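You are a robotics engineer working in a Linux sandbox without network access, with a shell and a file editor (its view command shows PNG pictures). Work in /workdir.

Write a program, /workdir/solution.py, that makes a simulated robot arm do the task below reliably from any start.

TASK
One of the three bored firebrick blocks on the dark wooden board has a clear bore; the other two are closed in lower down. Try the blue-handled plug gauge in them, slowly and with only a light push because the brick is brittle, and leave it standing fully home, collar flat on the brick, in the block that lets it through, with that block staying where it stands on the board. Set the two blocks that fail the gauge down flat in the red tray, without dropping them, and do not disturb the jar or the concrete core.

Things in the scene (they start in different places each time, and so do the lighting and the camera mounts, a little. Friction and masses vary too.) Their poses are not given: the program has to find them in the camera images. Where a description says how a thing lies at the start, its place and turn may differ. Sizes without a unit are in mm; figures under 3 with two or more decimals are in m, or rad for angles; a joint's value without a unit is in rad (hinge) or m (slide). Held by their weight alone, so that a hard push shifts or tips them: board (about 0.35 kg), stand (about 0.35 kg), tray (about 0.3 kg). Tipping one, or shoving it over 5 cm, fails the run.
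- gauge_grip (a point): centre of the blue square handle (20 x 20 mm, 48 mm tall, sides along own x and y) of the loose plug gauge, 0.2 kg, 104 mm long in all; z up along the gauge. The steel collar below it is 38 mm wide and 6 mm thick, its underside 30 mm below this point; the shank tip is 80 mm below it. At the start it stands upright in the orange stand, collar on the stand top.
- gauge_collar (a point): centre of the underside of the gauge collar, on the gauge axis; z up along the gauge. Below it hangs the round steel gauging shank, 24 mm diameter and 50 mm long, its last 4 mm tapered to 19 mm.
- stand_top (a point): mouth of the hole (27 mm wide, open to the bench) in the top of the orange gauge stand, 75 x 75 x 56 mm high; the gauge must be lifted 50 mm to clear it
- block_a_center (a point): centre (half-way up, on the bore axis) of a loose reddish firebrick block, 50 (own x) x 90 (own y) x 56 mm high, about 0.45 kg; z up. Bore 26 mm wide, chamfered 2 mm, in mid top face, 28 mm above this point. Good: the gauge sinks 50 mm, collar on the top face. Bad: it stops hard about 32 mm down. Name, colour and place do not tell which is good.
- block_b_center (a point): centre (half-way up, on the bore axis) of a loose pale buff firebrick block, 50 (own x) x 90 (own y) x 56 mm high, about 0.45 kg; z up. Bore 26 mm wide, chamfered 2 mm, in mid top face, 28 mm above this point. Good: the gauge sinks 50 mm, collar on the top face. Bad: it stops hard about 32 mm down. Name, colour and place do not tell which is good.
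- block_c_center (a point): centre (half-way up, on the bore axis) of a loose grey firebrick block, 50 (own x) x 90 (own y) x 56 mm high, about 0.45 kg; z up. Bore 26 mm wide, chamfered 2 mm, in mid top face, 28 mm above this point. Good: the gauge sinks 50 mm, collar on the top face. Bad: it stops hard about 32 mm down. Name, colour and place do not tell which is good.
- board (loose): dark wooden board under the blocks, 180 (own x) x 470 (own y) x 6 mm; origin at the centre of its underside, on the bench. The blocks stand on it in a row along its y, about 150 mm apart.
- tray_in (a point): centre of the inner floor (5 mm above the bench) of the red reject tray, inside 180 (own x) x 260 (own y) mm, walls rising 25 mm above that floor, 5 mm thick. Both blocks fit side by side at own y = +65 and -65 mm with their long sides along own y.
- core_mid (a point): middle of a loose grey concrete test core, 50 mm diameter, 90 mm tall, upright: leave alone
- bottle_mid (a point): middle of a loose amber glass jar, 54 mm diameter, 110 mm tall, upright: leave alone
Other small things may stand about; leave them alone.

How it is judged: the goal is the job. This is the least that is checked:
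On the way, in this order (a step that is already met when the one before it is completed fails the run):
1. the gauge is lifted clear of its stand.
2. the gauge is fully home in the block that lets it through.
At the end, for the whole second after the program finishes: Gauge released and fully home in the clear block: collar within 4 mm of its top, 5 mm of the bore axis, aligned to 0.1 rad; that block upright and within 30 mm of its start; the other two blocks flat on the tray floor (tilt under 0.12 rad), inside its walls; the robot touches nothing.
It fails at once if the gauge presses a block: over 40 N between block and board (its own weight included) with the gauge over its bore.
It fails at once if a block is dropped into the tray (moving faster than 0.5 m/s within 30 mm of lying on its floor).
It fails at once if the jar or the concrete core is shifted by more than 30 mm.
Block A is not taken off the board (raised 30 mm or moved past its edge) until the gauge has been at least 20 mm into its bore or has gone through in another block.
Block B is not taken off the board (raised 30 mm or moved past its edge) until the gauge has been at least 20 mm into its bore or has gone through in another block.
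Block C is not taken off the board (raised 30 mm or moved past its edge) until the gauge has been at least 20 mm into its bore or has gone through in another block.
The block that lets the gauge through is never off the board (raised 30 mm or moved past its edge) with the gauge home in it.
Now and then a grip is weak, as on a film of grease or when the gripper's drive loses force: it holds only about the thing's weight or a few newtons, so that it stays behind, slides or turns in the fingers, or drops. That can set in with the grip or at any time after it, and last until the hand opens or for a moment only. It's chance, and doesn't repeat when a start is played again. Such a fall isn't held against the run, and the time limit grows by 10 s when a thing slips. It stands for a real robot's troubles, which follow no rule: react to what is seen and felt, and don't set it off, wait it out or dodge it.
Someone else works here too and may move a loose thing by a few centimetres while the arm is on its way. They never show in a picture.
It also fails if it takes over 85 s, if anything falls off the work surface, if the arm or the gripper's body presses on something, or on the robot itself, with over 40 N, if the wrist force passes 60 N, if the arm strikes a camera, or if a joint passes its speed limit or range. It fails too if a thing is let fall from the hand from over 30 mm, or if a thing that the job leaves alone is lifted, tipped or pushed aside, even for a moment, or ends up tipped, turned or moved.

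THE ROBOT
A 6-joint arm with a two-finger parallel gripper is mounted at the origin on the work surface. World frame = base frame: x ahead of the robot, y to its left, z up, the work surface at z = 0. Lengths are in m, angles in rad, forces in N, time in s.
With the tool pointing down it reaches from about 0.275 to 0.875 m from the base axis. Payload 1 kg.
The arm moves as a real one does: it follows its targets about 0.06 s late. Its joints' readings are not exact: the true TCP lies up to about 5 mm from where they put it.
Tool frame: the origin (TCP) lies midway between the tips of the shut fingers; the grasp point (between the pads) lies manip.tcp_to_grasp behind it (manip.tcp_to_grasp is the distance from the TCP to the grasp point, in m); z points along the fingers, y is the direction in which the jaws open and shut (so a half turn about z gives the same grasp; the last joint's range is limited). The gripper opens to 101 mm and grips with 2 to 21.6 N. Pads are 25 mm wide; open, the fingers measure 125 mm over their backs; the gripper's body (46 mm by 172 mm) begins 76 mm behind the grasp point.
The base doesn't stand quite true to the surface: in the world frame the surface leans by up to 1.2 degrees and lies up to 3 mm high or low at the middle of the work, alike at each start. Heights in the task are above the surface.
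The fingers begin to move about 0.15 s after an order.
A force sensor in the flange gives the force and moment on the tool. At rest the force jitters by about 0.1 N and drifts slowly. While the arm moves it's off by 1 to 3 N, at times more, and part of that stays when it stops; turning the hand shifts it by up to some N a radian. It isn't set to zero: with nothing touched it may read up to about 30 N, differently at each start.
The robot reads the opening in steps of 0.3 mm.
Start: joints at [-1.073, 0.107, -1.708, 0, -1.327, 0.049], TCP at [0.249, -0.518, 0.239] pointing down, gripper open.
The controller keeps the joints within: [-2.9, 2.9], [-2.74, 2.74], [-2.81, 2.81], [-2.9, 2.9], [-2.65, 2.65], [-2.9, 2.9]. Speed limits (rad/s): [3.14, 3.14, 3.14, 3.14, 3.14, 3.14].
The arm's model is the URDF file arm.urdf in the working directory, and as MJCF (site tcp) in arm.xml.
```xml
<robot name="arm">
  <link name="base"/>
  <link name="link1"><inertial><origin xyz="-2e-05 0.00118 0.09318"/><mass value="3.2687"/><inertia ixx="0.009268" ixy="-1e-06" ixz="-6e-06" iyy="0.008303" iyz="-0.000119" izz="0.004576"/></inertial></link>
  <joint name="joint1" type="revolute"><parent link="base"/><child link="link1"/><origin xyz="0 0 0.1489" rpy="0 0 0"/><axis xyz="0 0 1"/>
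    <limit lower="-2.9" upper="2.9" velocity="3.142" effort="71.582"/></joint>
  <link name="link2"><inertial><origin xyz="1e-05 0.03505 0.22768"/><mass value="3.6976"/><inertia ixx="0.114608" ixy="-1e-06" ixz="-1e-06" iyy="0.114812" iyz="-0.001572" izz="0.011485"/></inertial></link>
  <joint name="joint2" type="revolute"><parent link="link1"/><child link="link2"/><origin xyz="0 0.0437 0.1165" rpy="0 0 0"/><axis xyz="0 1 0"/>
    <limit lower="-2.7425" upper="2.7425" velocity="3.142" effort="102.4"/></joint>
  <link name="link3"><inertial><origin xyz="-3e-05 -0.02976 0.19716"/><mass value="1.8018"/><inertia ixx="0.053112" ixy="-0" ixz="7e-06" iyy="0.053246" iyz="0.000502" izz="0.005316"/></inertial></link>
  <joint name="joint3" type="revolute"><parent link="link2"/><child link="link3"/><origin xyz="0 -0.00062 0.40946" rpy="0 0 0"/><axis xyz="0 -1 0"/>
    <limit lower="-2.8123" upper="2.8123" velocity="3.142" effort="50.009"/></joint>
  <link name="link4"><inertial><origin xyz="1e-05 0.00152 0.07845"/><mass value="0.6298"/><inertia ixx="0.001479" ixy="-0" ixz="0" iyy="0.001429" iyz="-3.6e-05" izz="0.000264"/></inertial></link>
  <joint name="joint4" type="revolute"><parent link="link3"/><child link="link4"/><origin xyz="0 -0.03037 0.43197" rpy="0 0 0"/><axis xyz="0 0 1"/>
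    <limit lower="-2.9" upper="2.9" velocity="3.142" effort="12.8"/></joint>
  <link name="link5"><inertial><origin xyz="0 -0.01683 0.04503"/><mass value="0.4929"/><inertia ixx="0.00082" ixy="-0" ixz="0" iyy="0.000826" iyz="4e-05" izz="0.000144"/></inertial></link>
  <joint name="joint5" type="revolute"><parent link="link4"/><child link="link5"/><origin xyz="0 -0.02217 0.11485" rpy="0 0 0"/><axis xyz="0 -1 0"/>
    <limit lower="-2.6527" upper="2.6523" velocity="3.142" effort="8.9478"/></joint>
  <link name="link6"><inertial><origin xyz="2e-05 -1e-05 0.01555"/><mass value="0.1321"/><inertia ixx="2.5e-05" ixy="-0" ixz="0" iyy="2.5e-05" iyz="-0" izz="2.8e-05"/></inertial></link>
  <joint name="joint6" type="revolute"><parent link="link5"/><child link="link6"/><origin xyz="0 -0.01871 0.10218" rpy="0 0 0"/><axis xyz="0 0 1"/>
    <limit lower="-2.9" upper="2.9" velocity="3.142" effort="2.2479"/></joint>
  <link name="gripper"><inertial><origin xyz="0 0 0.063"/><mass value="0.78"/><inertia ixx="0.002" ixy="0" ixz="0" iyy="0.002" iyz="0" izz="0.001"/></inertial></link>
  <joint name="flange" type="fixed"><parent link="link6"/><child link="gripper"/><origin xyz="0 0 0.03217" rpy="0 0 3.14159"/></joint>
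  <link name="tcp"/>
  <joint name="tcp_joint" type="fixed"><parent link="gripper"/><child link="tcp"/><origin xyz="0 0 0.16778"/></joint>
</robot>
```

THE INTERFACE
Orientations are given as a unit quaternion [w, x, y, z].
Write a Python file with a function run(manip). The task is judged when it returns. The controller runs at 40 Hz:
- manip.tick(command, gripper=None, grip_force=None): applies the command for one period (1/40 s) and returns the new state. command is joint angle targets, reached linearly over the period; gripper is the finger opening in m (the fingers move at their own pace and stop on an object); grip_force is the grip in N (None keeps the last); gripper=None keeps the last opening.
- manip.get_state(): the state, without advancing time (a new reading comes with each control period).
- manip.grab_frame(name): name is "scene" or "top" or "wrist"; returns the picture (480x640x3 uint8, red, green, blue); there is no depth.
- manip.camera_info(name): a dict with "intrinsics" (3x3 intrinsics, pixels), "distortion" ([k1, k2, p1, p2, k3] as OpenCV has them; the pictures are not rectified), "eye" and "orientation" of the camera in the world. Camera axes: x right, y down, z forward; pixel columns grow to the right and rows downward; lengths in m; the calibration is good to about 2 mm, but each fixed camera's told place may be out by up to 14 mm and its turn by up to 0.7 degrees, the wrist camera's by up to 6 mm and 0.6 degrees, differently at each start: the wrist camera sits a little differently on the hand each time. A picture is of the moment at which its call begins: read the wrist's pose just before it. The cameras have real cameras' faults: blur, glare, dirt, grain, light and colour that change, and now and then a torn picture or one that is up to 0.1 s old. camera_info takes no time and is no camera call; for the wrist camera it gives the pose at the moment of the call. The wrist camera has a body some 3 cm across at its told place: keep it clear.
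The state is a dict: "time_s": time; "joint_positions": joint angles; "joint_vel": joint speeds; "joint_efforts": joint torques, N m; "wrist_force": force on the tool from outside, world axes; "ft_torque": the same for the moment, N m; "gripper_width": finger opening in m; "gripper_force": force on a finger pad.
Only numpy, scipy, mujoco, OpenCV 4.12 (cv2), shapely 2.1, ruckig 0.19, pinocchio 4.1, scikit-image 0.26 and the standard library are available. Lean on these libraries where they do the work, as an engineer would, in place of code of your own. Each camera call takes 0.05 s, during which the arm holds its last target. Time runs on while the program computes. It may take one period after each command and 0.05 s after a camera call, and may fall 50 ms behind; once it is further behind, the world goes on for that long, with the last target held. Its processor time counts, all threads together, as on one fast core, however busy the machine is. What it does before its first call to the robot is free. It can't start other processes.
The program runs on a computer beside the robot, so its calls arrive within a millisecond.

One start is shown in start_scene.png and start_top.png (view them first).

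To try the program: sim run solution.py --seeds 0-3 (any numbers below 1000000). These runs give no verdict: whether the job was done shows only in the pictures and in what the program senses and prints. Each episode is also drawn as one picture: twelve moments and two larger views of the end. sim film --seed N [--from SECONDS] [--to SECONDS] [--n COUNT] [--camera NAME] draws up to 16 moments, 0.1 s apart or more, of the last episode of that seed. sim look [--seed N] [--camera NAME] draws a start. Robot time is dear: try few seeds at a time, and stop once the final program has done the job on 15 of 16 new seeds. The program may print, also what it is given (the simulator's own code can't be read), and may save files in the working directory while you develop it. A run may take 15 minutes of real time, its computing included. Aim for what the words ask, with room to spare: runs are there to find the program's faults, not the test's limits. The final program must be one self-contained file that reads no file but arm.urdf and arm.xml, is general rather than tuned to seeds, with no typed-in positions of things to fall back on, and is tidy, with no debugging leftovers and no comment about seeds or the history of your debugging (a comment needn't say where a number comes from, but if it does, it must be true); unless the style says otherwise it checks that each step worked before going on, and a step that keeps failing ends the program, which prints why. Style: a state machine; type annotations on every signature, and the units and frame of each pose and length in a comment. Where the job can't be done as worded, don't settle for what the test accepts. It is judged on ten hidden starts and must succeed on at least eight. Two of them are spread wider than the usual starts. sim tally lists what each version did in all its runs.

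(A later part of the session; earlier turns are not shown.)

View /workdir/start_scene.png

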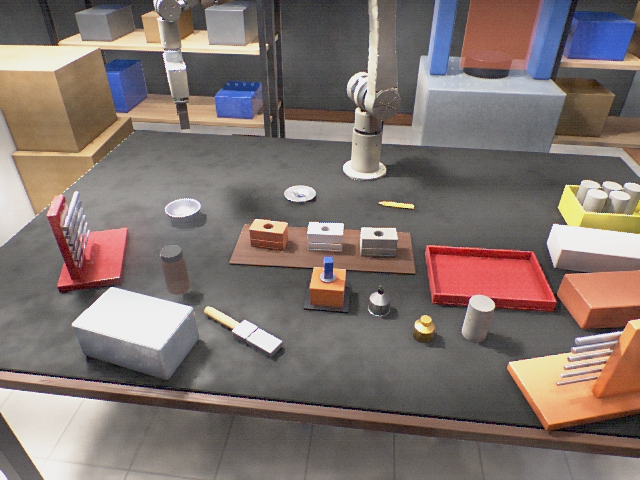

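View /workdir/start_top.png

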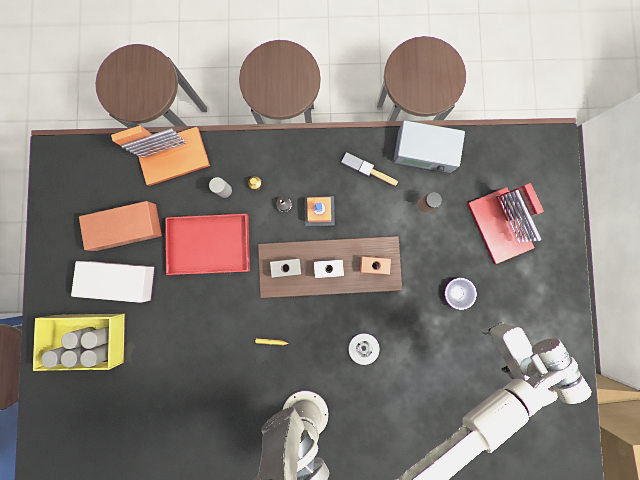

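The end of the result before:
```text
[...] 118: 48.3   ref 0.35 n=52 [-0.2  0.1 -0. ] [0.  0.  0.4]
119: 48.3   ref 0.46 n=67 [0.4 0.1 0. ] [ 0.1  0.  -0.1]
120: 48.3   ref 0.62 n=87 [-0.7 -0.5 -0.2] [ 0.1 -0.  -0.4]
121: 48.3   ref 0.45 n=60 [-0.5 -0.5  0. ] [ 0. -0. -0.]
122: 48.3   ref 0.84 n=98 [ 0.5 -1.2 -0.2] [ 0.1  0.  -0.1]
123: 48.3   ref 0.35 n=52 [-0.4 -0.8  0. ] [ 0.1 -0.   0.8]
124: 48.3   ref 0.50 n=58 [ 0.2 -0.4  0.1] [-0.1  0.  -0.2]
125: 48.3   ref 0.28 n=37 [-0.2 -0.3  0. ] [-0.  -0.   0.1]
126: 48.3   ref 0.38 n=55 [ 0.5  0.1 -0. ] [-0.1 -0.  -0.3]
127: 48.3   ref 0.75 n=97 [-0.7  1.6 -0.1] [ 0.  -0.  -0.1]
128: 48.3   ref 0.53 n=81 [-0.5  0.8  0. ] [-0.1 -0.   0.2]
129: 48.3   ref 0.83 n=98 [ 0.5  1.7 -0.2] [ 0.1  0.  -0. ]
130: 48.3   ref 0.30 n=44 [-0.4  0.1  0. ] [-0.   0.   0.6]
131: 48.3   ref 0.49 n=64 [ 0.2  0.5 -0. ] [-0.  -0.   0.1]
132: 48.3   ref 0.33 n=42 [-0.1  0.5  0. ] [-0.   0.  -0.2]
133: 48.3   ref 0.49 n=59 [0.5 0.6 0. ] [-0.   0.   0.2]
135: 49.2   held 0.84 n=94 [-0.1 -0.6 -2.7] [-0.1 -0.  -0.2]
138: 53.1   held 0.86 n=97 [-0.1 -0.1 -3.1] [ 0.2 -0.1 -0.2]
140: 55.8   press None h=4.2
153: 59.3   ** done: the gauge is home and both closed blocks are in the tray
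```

```bash
cd /workdir && md5sum solution.py && sim run solution.py --seeds 400-407
```

```text
f4b6cd48ec3a333d84a7445268f42df3  solution.py
seed 400: ran (60.02 s, 0.97 s of it while the program computed)
  peaks (forces smoothed over 0.04 s; joint_speed as a share of its limit): {'wrist_N': 6.85, 'joint_speed': 0.69}
  printed:
     15.2 s  the gauge stops 34 mm down in the middle block
     21.8 s  the gauge stops 34 mm down in the first block
     29.7 s  the gauge stops 52 mm down in the last block
     58.6 s  done: the gauge is home and both closed blocks are in the tray
seed 401: ran (53.08 s, 1.06 s of it while the program computed)
  peaks (forces smoothed over 0.04 s; joint_speed as a share of its limit): {'wrist_N': 6.93, 'joint_speed': 0.69}; upsets: ['tray was moved 19 mm at 31.0 s']
  printed:
     15.9 s  the gauge stops 35 mm down in the first block
     23.4 s  the gauge stops 52 mm down in the middle block
     51.6 s  done: the gauge is home and both closed blocks are in the tray
seed 402: ran (53.79 s, 0.97 s of it while the program computed)
  peaks (forces smoothed over 0.04 s; joint_speed as a share of its limit): {'wrist_N': 7.45, 'joint_speed': 0.69}; upsets: ['tray was moved 20 mm at 5.2 s']
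  printed:
     15.4 s  the gauge stops 34 mm down in the first block
     22.8 s  the gauge stops 51 mm down in the middle block
     52.3 s  done: the gauge is home and both closed blocks are in the tray
seed 403: ran (47.61 s, 0.88 s of it while the program computed)
  peaks (forces smoothed over 0.04 s; joint_speed as a share of its limit): {'wrist_N': 7.49, 'joint_speed': 0.69}; upsets: ['tray was moved 28 mm at 25.5 s']
  printed:
     16.5 s  the gauge stops 52 mm down in the first block
     46.2 s  done: the gauge is home and both closed blocks are in the tray
seed 404: ran (62.53 s, 1.13 s of it while the program computed)
  peaks (forces smoothed over 0.04 s; joint_speed as a share of its limit): {'wrist_N': 7.68, 'joint_speed': 0.69}; upsets: ['tray was moved 27 mm at 39.4 s']
  printed:
     15.5 s  the gauge stops 35 mm down in the middle block
     22.0 s  the gauge stops 34 mm down in the last block
     30.3 s  the gauge stops 53 mm down in the first block
     59.9 s  CHECK_GAUGE: cannot see the first block
     61.1 s  done: the gauge is home and both closed blocks are in the tray
seed 405: ran (66.06 s, 1.21 s of it while the program computed)
  peaks (forces smoothed over 0.04 s; joint_speed as a share of its limit): {'wrist_N': 7.5, 'joint_speed': 0.69}
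  printed:
     14.9 s  the gauge stops 30 mm down in the first block
     15.7 s  the held thing has moved 4 mm and 0.00 rad in the fingers
     17.2 s  LIFT_GAUGE: the grip is weak
     21.5 s  the held thing has moved 16 mm and 0.02 rad in the fingers
     23.0 s  LIFT_GAUGE: the grip is weak
     34.0 s  the gauge stops 51 mm down in the middle block
     64.6 s  done: the gauge is home and both closed blocks are in the tray
seed 406: ran (52.18 s, 0.85 s of it while the program computed)
  peaks (forces smoothed over 0.04 s; joint_speed as a share of its limit): {'wrist_N': 7.27, 'joint_speed': 0.69}
  printed:
     15.2 s  the gauge stops 34 mm down in the middle block
     22.5 s  the gauge stops 51 mm down in the last block
     50.7 s  done: the gauge is home and both closed blocks are in the tray
seed 407: ran (52.08 s, 0.88 s of it while the program computed)
  peaks (forces smoothed over 0.04 s; joint_speed as a share of its limit): {'wrist_N': 7.72, 'joint_speed': 0.69}
  printed:
     16.2 s  the gauge stops 53 mm down in the middle block
     34.3 s  the held thing has moved 4 mm and 0.00 rad in the fingers
     35.7 s  TAKE_BLOCK: the grip is weak
     50.6 s  done: the gauge is home and both closed blocks are in the tray
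seed 400 drawn, picture: /workdir/pics/film_63_400.png
seed 401 drawn, picture: /workdir/pics/film_63_401.png
seed 402 drawn, picture: /workdir/pics/film_63_402.png
seed 403 drawn, picture: /workdir/pics/film_63_403.png
seed 404 drawn, picture: /workdir/pics/film_63_404.png
seed 405 drawn, picture: /workdir/pics/film_63_405.png
seed 406 drawn, picture: /workdir/pics/film_63_406.png
seed 407 drawn, picture: /workdir/pics/film_63_407.png
8 run
```

```bash
cd /workdir && sim run solution.py --seeds 408-415
```

View /workdir/pics/film_63_405.png

```text
seed 408: ran (47.13 s, 0.96 s of it while the program computed)
  peaks (forces smoothed over 0.04 s; joint_speed as a share of its limit): {'wrist_N': 6.9, 'joint_speed': 0.69}; upsets: ['tray was moved 26 mm at 23.8 s']
  printed:
     16.1 s  the gauge stops 51 mm down in the middle block
     45.6 s  done: the gauge is home and both closed blocks are in the tray
seed 409: ran (59.11 s, 0.98 s of it while the program computed)
  peaks (forces smoothed over 0.04 s; joint_speed as a share of its limit): {'wrist_N': 9.02, 'joint_speed': 0.69}
  printed:
     15.6 s  the gauge stops 34 mm down in the first block
     22.1 s  the gauge stops 35 mm down in the middle block
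     29.5 s  the gauge stops 53 mm down in the last block
     57.7 s  done: the gauge is home and both closed blocks are in the tray
seed 410: ran (59.48 s, 1.31 s of it while the program computed)
  peaks (forces smoothed over 0.04 s; joint_speed as a share of its limit): {'wrist_N': 7.11, 'joint_speed': 0.69}
  printed:
     15.8 s  the gauge stops 34 mm down in the middle block
     22.4 s  the gauge stops 34 mm down in the first block
     30.3 s  the gauge stops 51 mm down in the last block
     58.0 s  done: the gauge is home and both closed blocks are in the tray
seed 411: ran (45.29 s, 0.77 s of it while the program computed)
  peaks (forces smoothed over 0.04 s; joint_speed as a share of its limit): {'wrist_N': 8.95, 'joint_speed': 0.69}; upsets: ['tray was moved 29 mm at 24.0 s']
  printed:
     16.0 s  the gauge stops 52 mm down in the last block
     43.8 s  done: the gauge is home and both closed blocks are in the tray
seed 412: ran (62.54 s, 1.47 s of it while the program computed)
  peaks (forces smoothed over 0.04 s; joint_speed as a share of its limit): {'wrist_N': 7.32, 'joint_speed': 0.69}
  printed:
     15.1 s  the held thing has moved 5 mm and 0.00 rad in the fingers
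     15.1 s  the gauge stops 37 mm down in the middle block
     17.2 s  the gauge stands proud of the middle block
     27.6 s  the gauge stops 47 mm down in the last block
     34.2 s  the held thing has moved 5 mm and 0.00 rad in the fingers
     35.8 s  TAKE_BLOCK: the grip is weak
     61.1 s  done: the gauge is home and both closed blocks are in the tray
seed 413: ran (58.26 s, 0.93 s of it while the program computed)
  peaks (forces smoothed over 0.04 s; joint_speed as a share of its limit): {'wrist_N': 6.64, 'joint_speed': 0.69}; upsets: ['tray was moved 29 mm at 37.4 s']
  printed:
     15.7 s  the gauge stops 34 mm down in the first block
     22.2 s  the gauge stops 34 mm down in the middle block
     29.5 s  the gauge stops 51 mm down in the last block
     56.8 s  done: the gauge is home and both closed blocks are in the tray
seed 414: ran (47.61 s, 0.86 s of it while the program computed)
  peaks (forces smoothed over 0.04 s; joint_speed as a share of its limit): {'wrist_N': 6.59, 'joint_speed': 0.69}
  printed:
     15.8 s  the gauge stops 52 mm down in the middle block
     46.2 s  done: the gauge is home and both closed blocks are in the tray
seed 415: ran (54.14 s, 0.82 s of it while the program computed)
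  peaks (forces smoothed over 0.04 s; joint_speed as a share of its limit): {'wrist_N': 7.31, 'joint_speed': 0.69}
  printed:
     15.1 s  the gauge stops 34 mm down in the middle block
     22.7 s  the gauge stops 52 mm down in the first block
     52.7 s  done: the gauge is home and both closed blocks are in the tray
seed 408 drawn, picture: /workdir/pics/film_71_408.png
seed 409 drawn, picture: /workdir/pics/film_71_409.png
seed 410 drawn, picture: /workdir/pics/film_71_410.png
seed 411 drawn, picture: /workdir/pics/film_71_411.png
seed 412 drawn, picture: /workdir/pics/film_71_412.png
seed 413 drawn, picture: /workdir/pics/film_71_413.png
seed 414 drawn, picture: /workdir/pics/film_71_414.png
seed 415 drawn, picture: /workdir/pics/film_71_415.png
8 run
```

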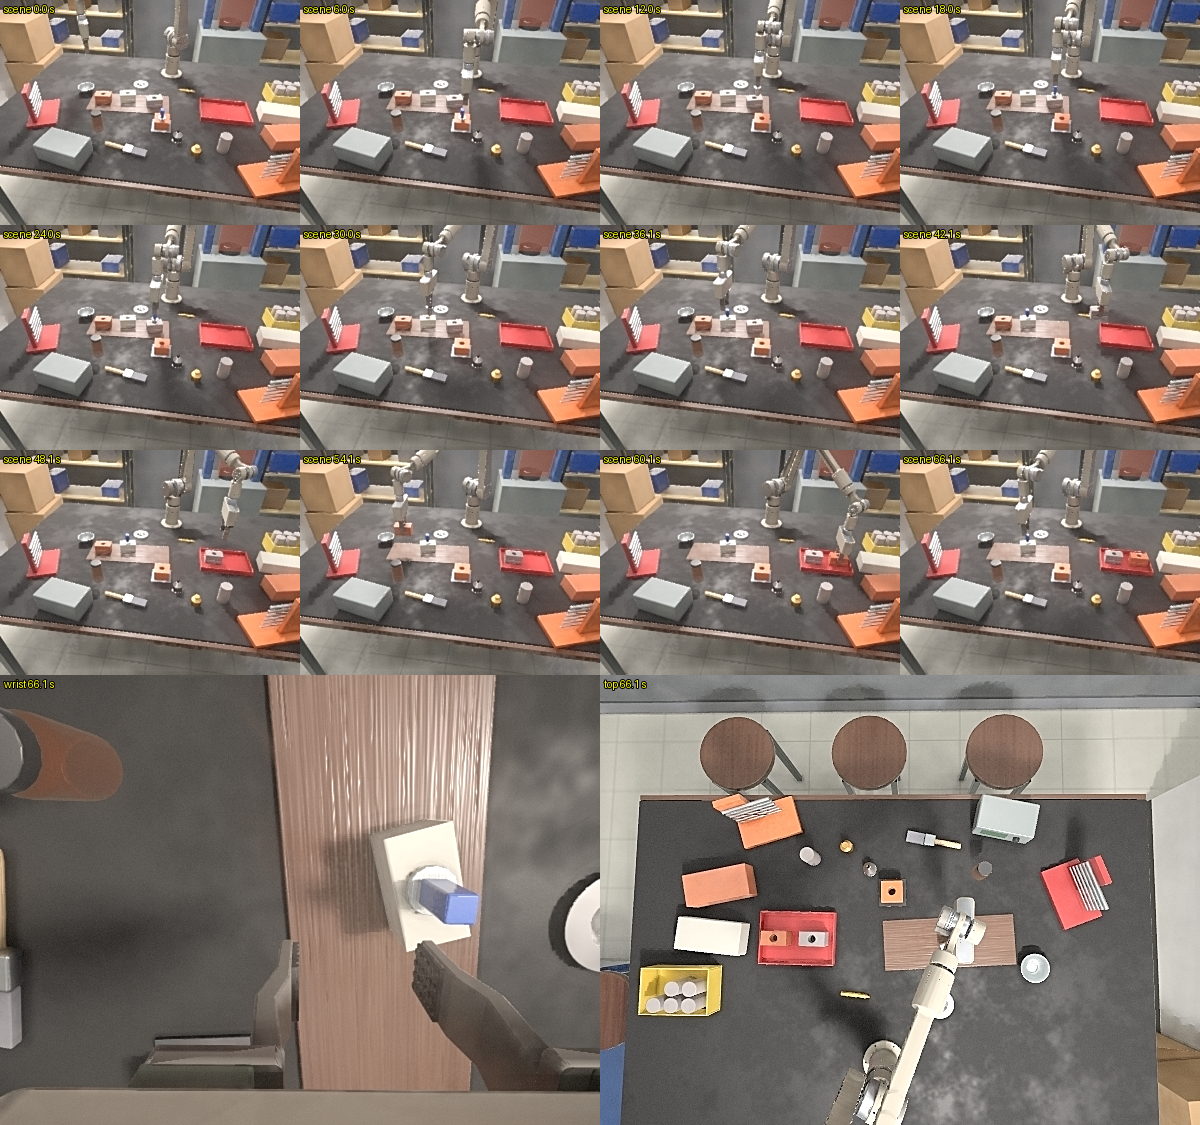

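```bash
cd /workdir && python3 - <<'E'
import cv2,numpy as np,glob
for n,ss in enumerate((range(400,408),range(408,416))):
    t=[]
    for s in ss:
        im=cv2.imread(glob.glob(f'pics/film_*_{s}.png')[0])[675:]
        a=np.hstack([im[60:380,280:600],im[100:420,660:1140]]).copy();cv2.putText(a,str(s),(4,20),0,.7,(0,255,0),2);t.append(a)
    cv2.imwrite(f'pics/end{n}.png',np.vstack([np.hstack(t[i:i+2]) for i in range(0,8,2)]))
E
sim tally | tail -40; md5sum solution.py; awk 'length>120' solution.py; grep -n -i "seed\|debug" solution.py
python3 - <<'E'
import ast
for n in ast.walk(ast.parse(open('/workdir/solution.py').read())):
    if isinstance(n,ast.FunctionDef):
        if n.returns is None or any(a.annotation is None and a.arg!='self' for a in n.args.args+([n.args.vararg] if n.args.vararg else [])):print(n.name)
E
```

View /workdir/pics/end0.png

View /workdir/pics/end1.png

```text
versions 1-15: 20 runs
version 16, dev/dbg.py: 2 runs, on seeds 10-11; peak wrist force 8 N, highest fall 93 mm, largest shift of a thing to be left alone 505 mm
version 17, dev/dbg.py: 1 runs, on seeds 11; peak wrist force 8 N, highest fall 75 mm, largest shift of a thing to be left alone 484 mm
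version 18, solution.py: 8 runs, on seeds 100-107; peak wrist force 8 N, highest fall 3 mm, largest shift of a thing to be left alone 704 mm
version 19, dev/dbg.py: 1 runs, on seeds 105; peak wrist force 7 N, highest fall 2 mm, largest shift of a thing to be left alone 349 mm
version 20, solution.py: 9 runs, on seeds 105,200-207; peak wrist force 8 N, highest fall 3 mm, largest shift of a thing to be left alone 757 mm
version 21, dev/dbg.py: 1 runs, on seeds 200; peak wrist force 7 N, highest fall 0 mm, largest shift of a thing to be left alone 1 mm
version 22, dev/dbg.py: 2 runs, on seeds 200,304; peak wrist force 9 N, highest fall 2 mm, largest shift of a thing to be left alone 627 mm
version 23, dev/dbg.py: 1 runs, on seeds 14; peak wrist force 8 N, highest fall 76 mm, largest shift of a thing to be left alone 586 mm
version 24, dev/dbg.py: 1 runs, on seeds 15; peak wrist force 8 N, highest fall 11 mm, largest shift of a thing to be left alone 694 mm
version 25, solution.py: 8 runs, on seeds 300-307; peak wrist force 9 N, highest fall 2 mm, largest shift of a thing to be left alone 749 mm
version 26, dev/dbg.py: 1 runs, on seeds 304; peak wrist force 8 N, highest fall 2 mm, largest shift of a thing to be left alone 639 mm
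version 27, solution.py as it stands: 16 runs, on seeds 400-415; peak wrist force 9 N, highest fall 3 mm, largest shift of a thing to be left alone 766 mm
f4b6cd48ec3a333d84a7445268f42df3  solution.py
```

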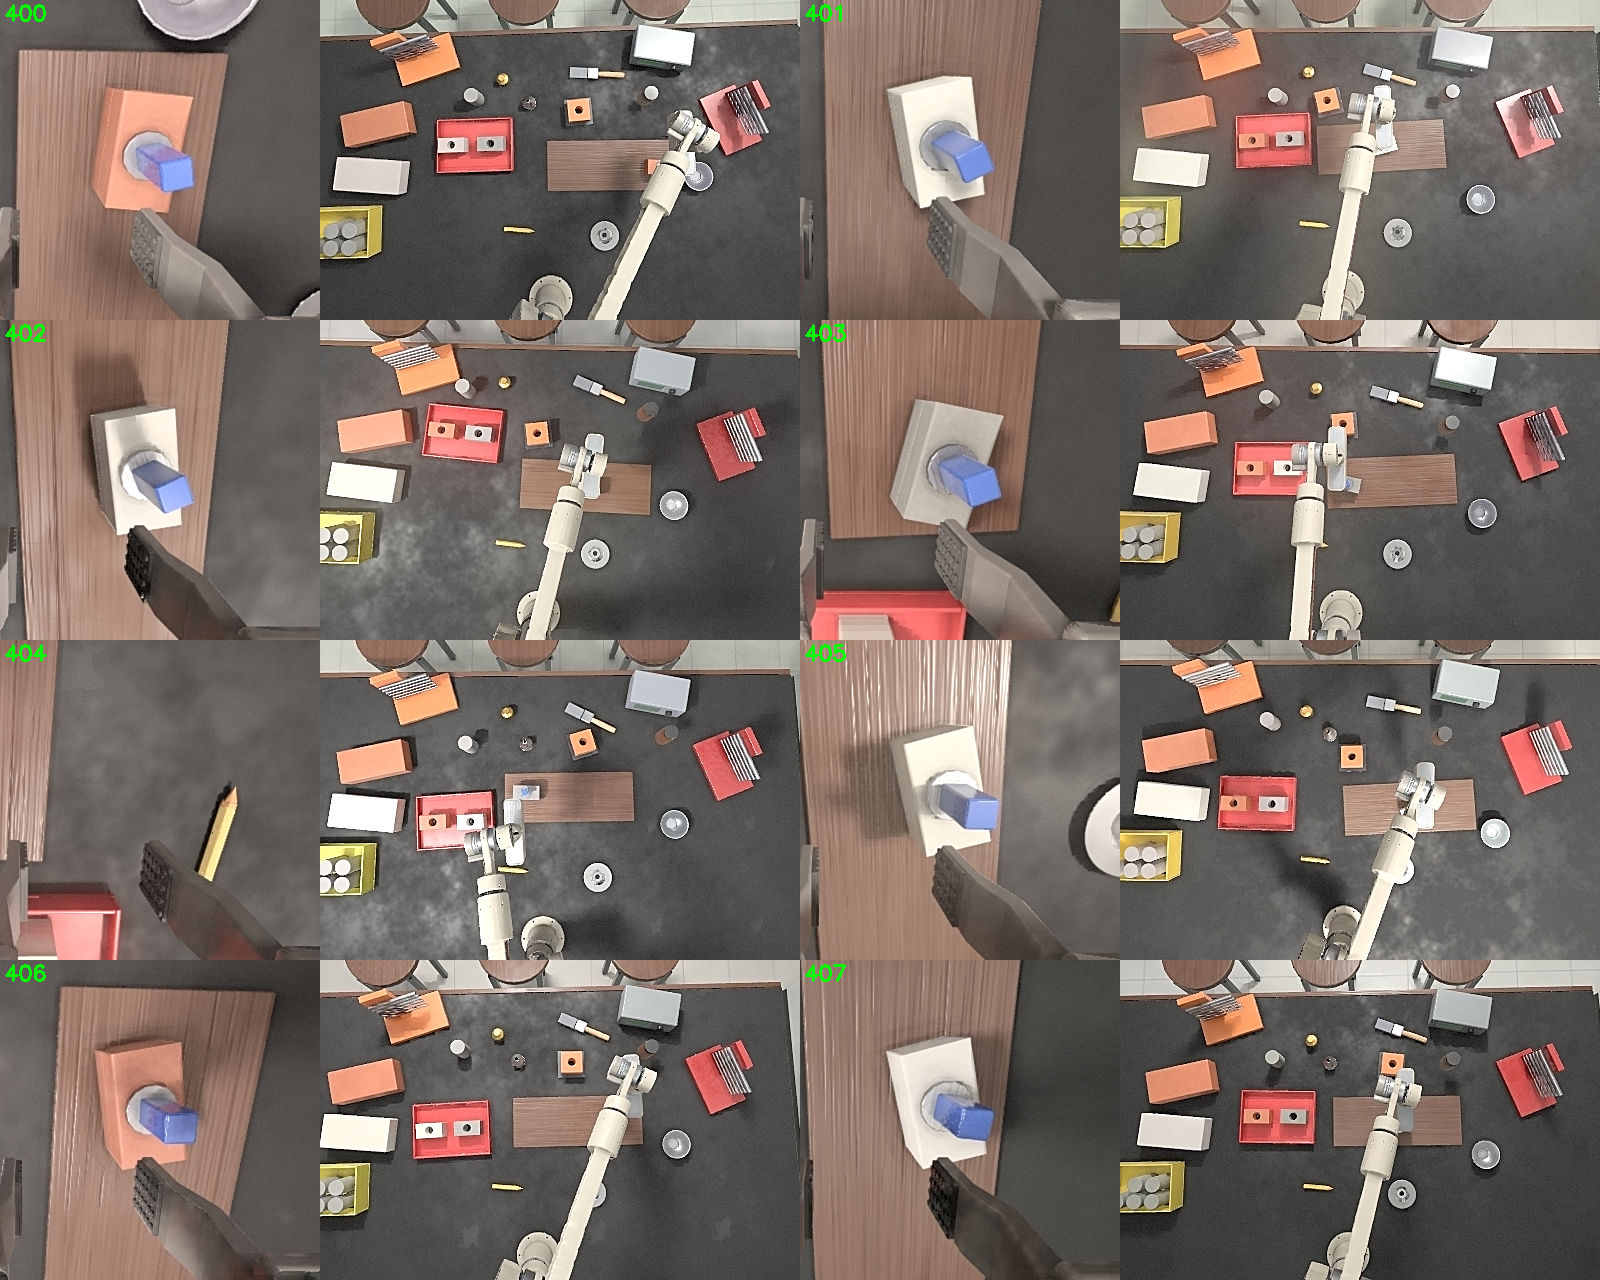

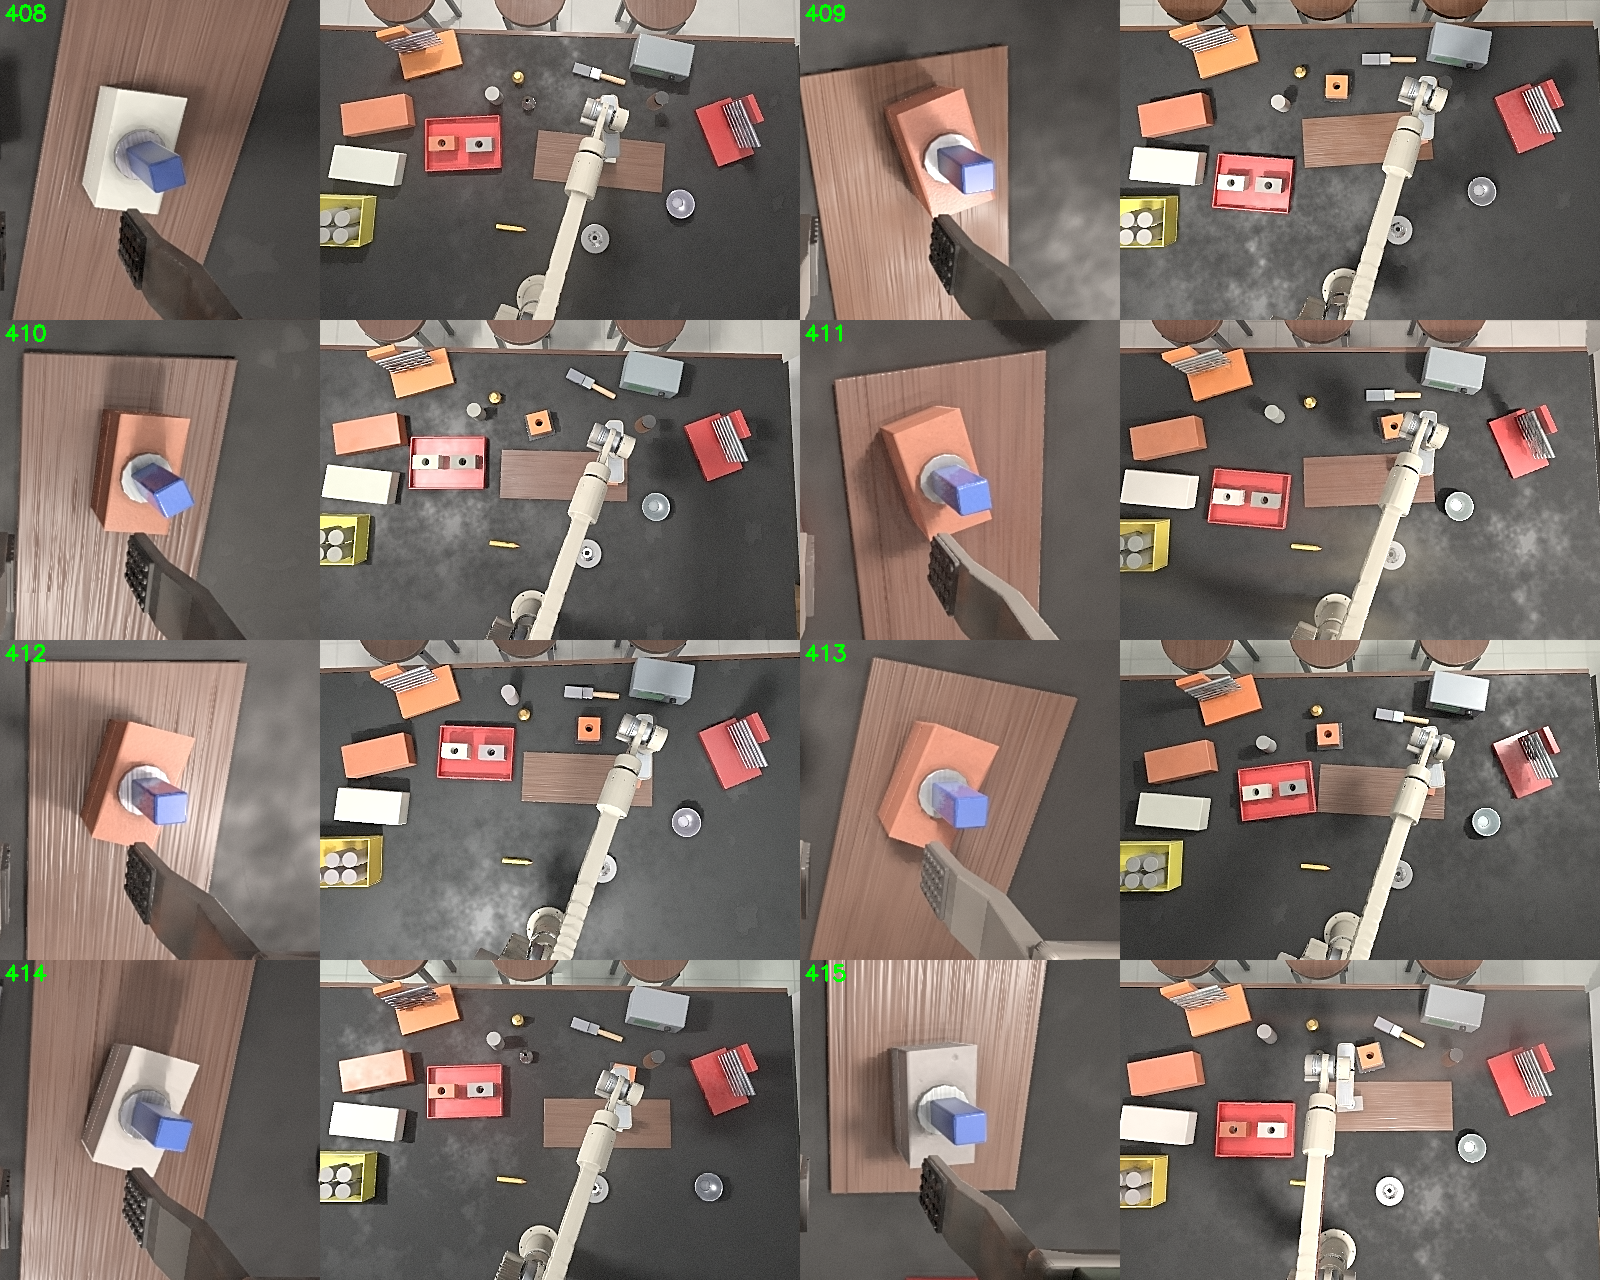

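```bash
cd /workdir && python3 - <<'E'
import cv2,numpy as np,glob
t=[]
for s in range(400,416):
    im=cv2.imread(glob.glob(f'pics/film_*_{s}.png')[0])
    a,b=(cv2.cvtColor(x,cv2.COLOR_BGR2GRAY).astype(float) for x in (im[0:225,0:300],im[450:675,900:1200]))
    b*=a.mean()/b.mean()
    c=cv2.resize(np.clip(np.dstack([b,b,a]),0,255).astype(np.uint8)[40:200],None,fx=1.65,fy=1.65,interpolation=cv2.INTER_CUBIC)
    cv2.putText(c,str(s),(4,20),0,.7,(0,255,0),2);t.append(c)
cv2.imwrite('pics/diff.png',np.vstack([np.hstack(t[i:i+4]) for i in range(0,16,4)]))
E
```

View /workdir/pics/diff.png

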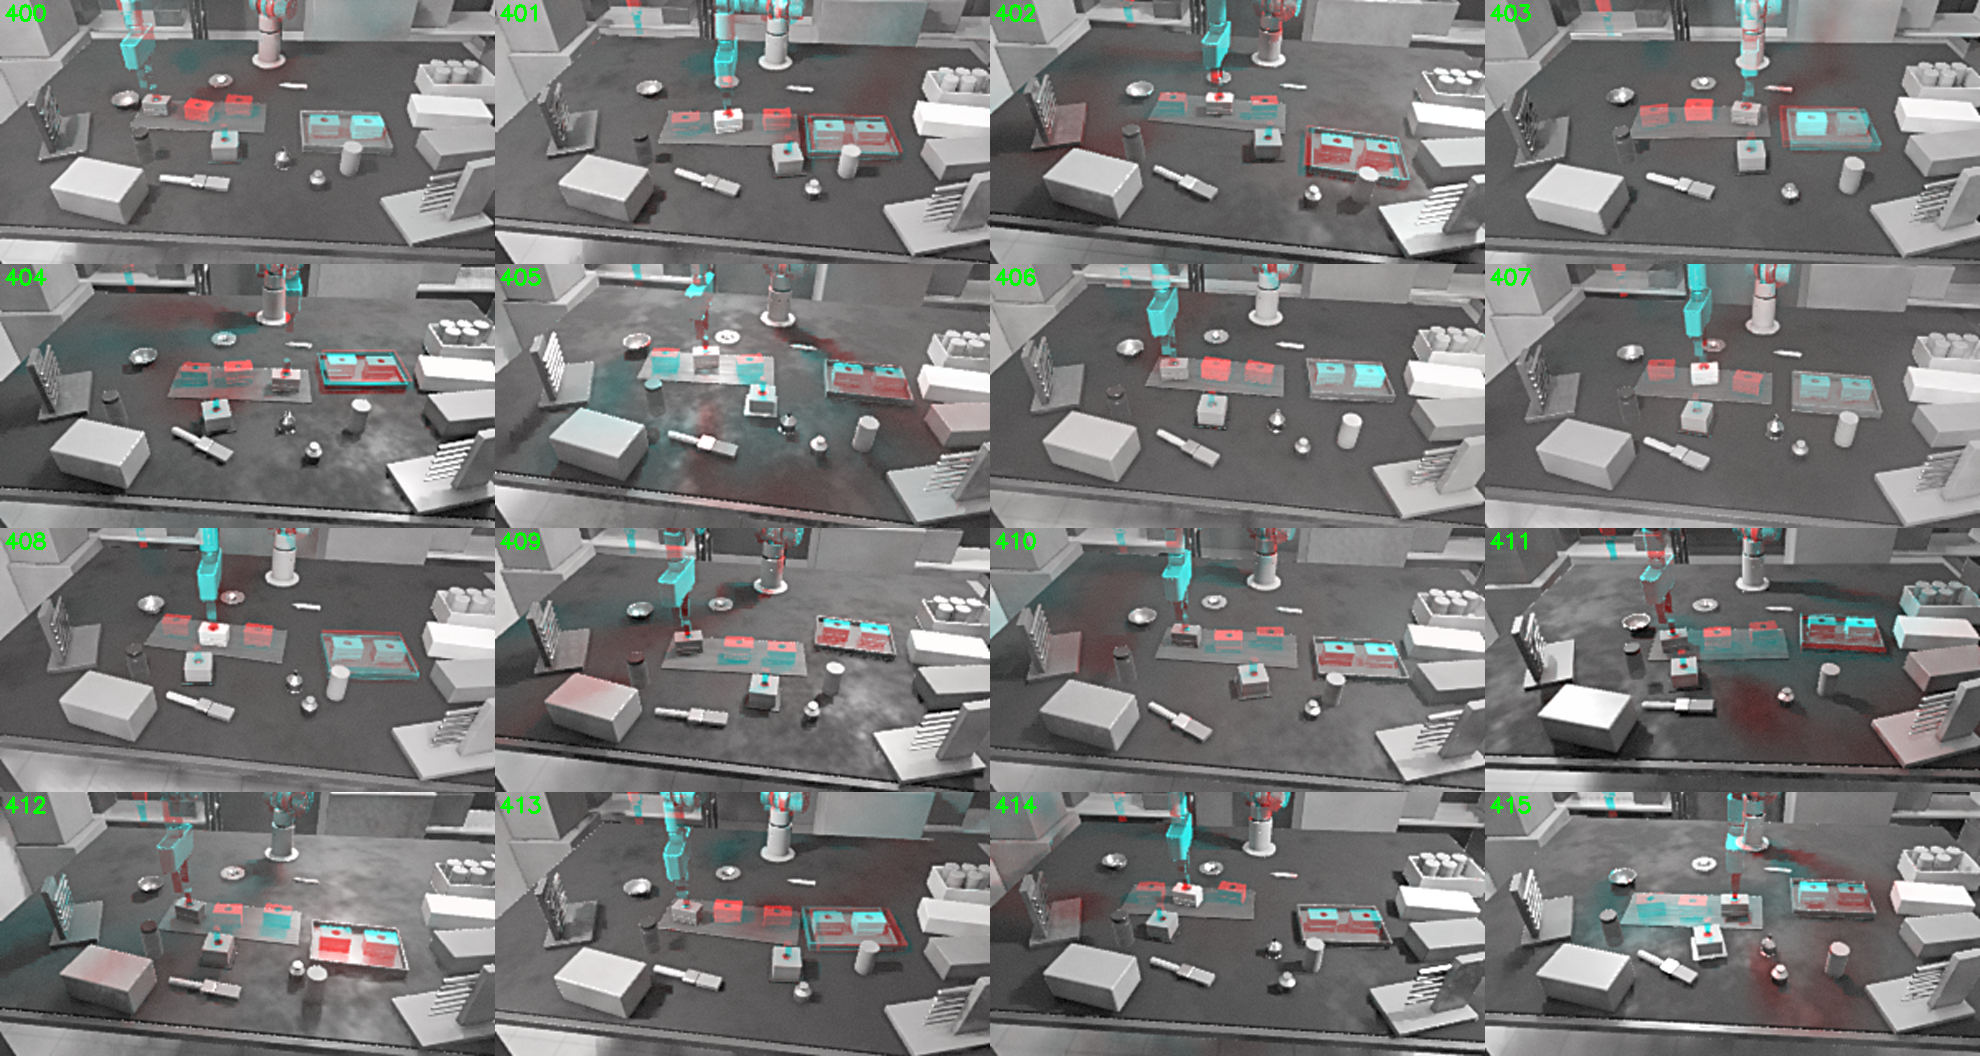

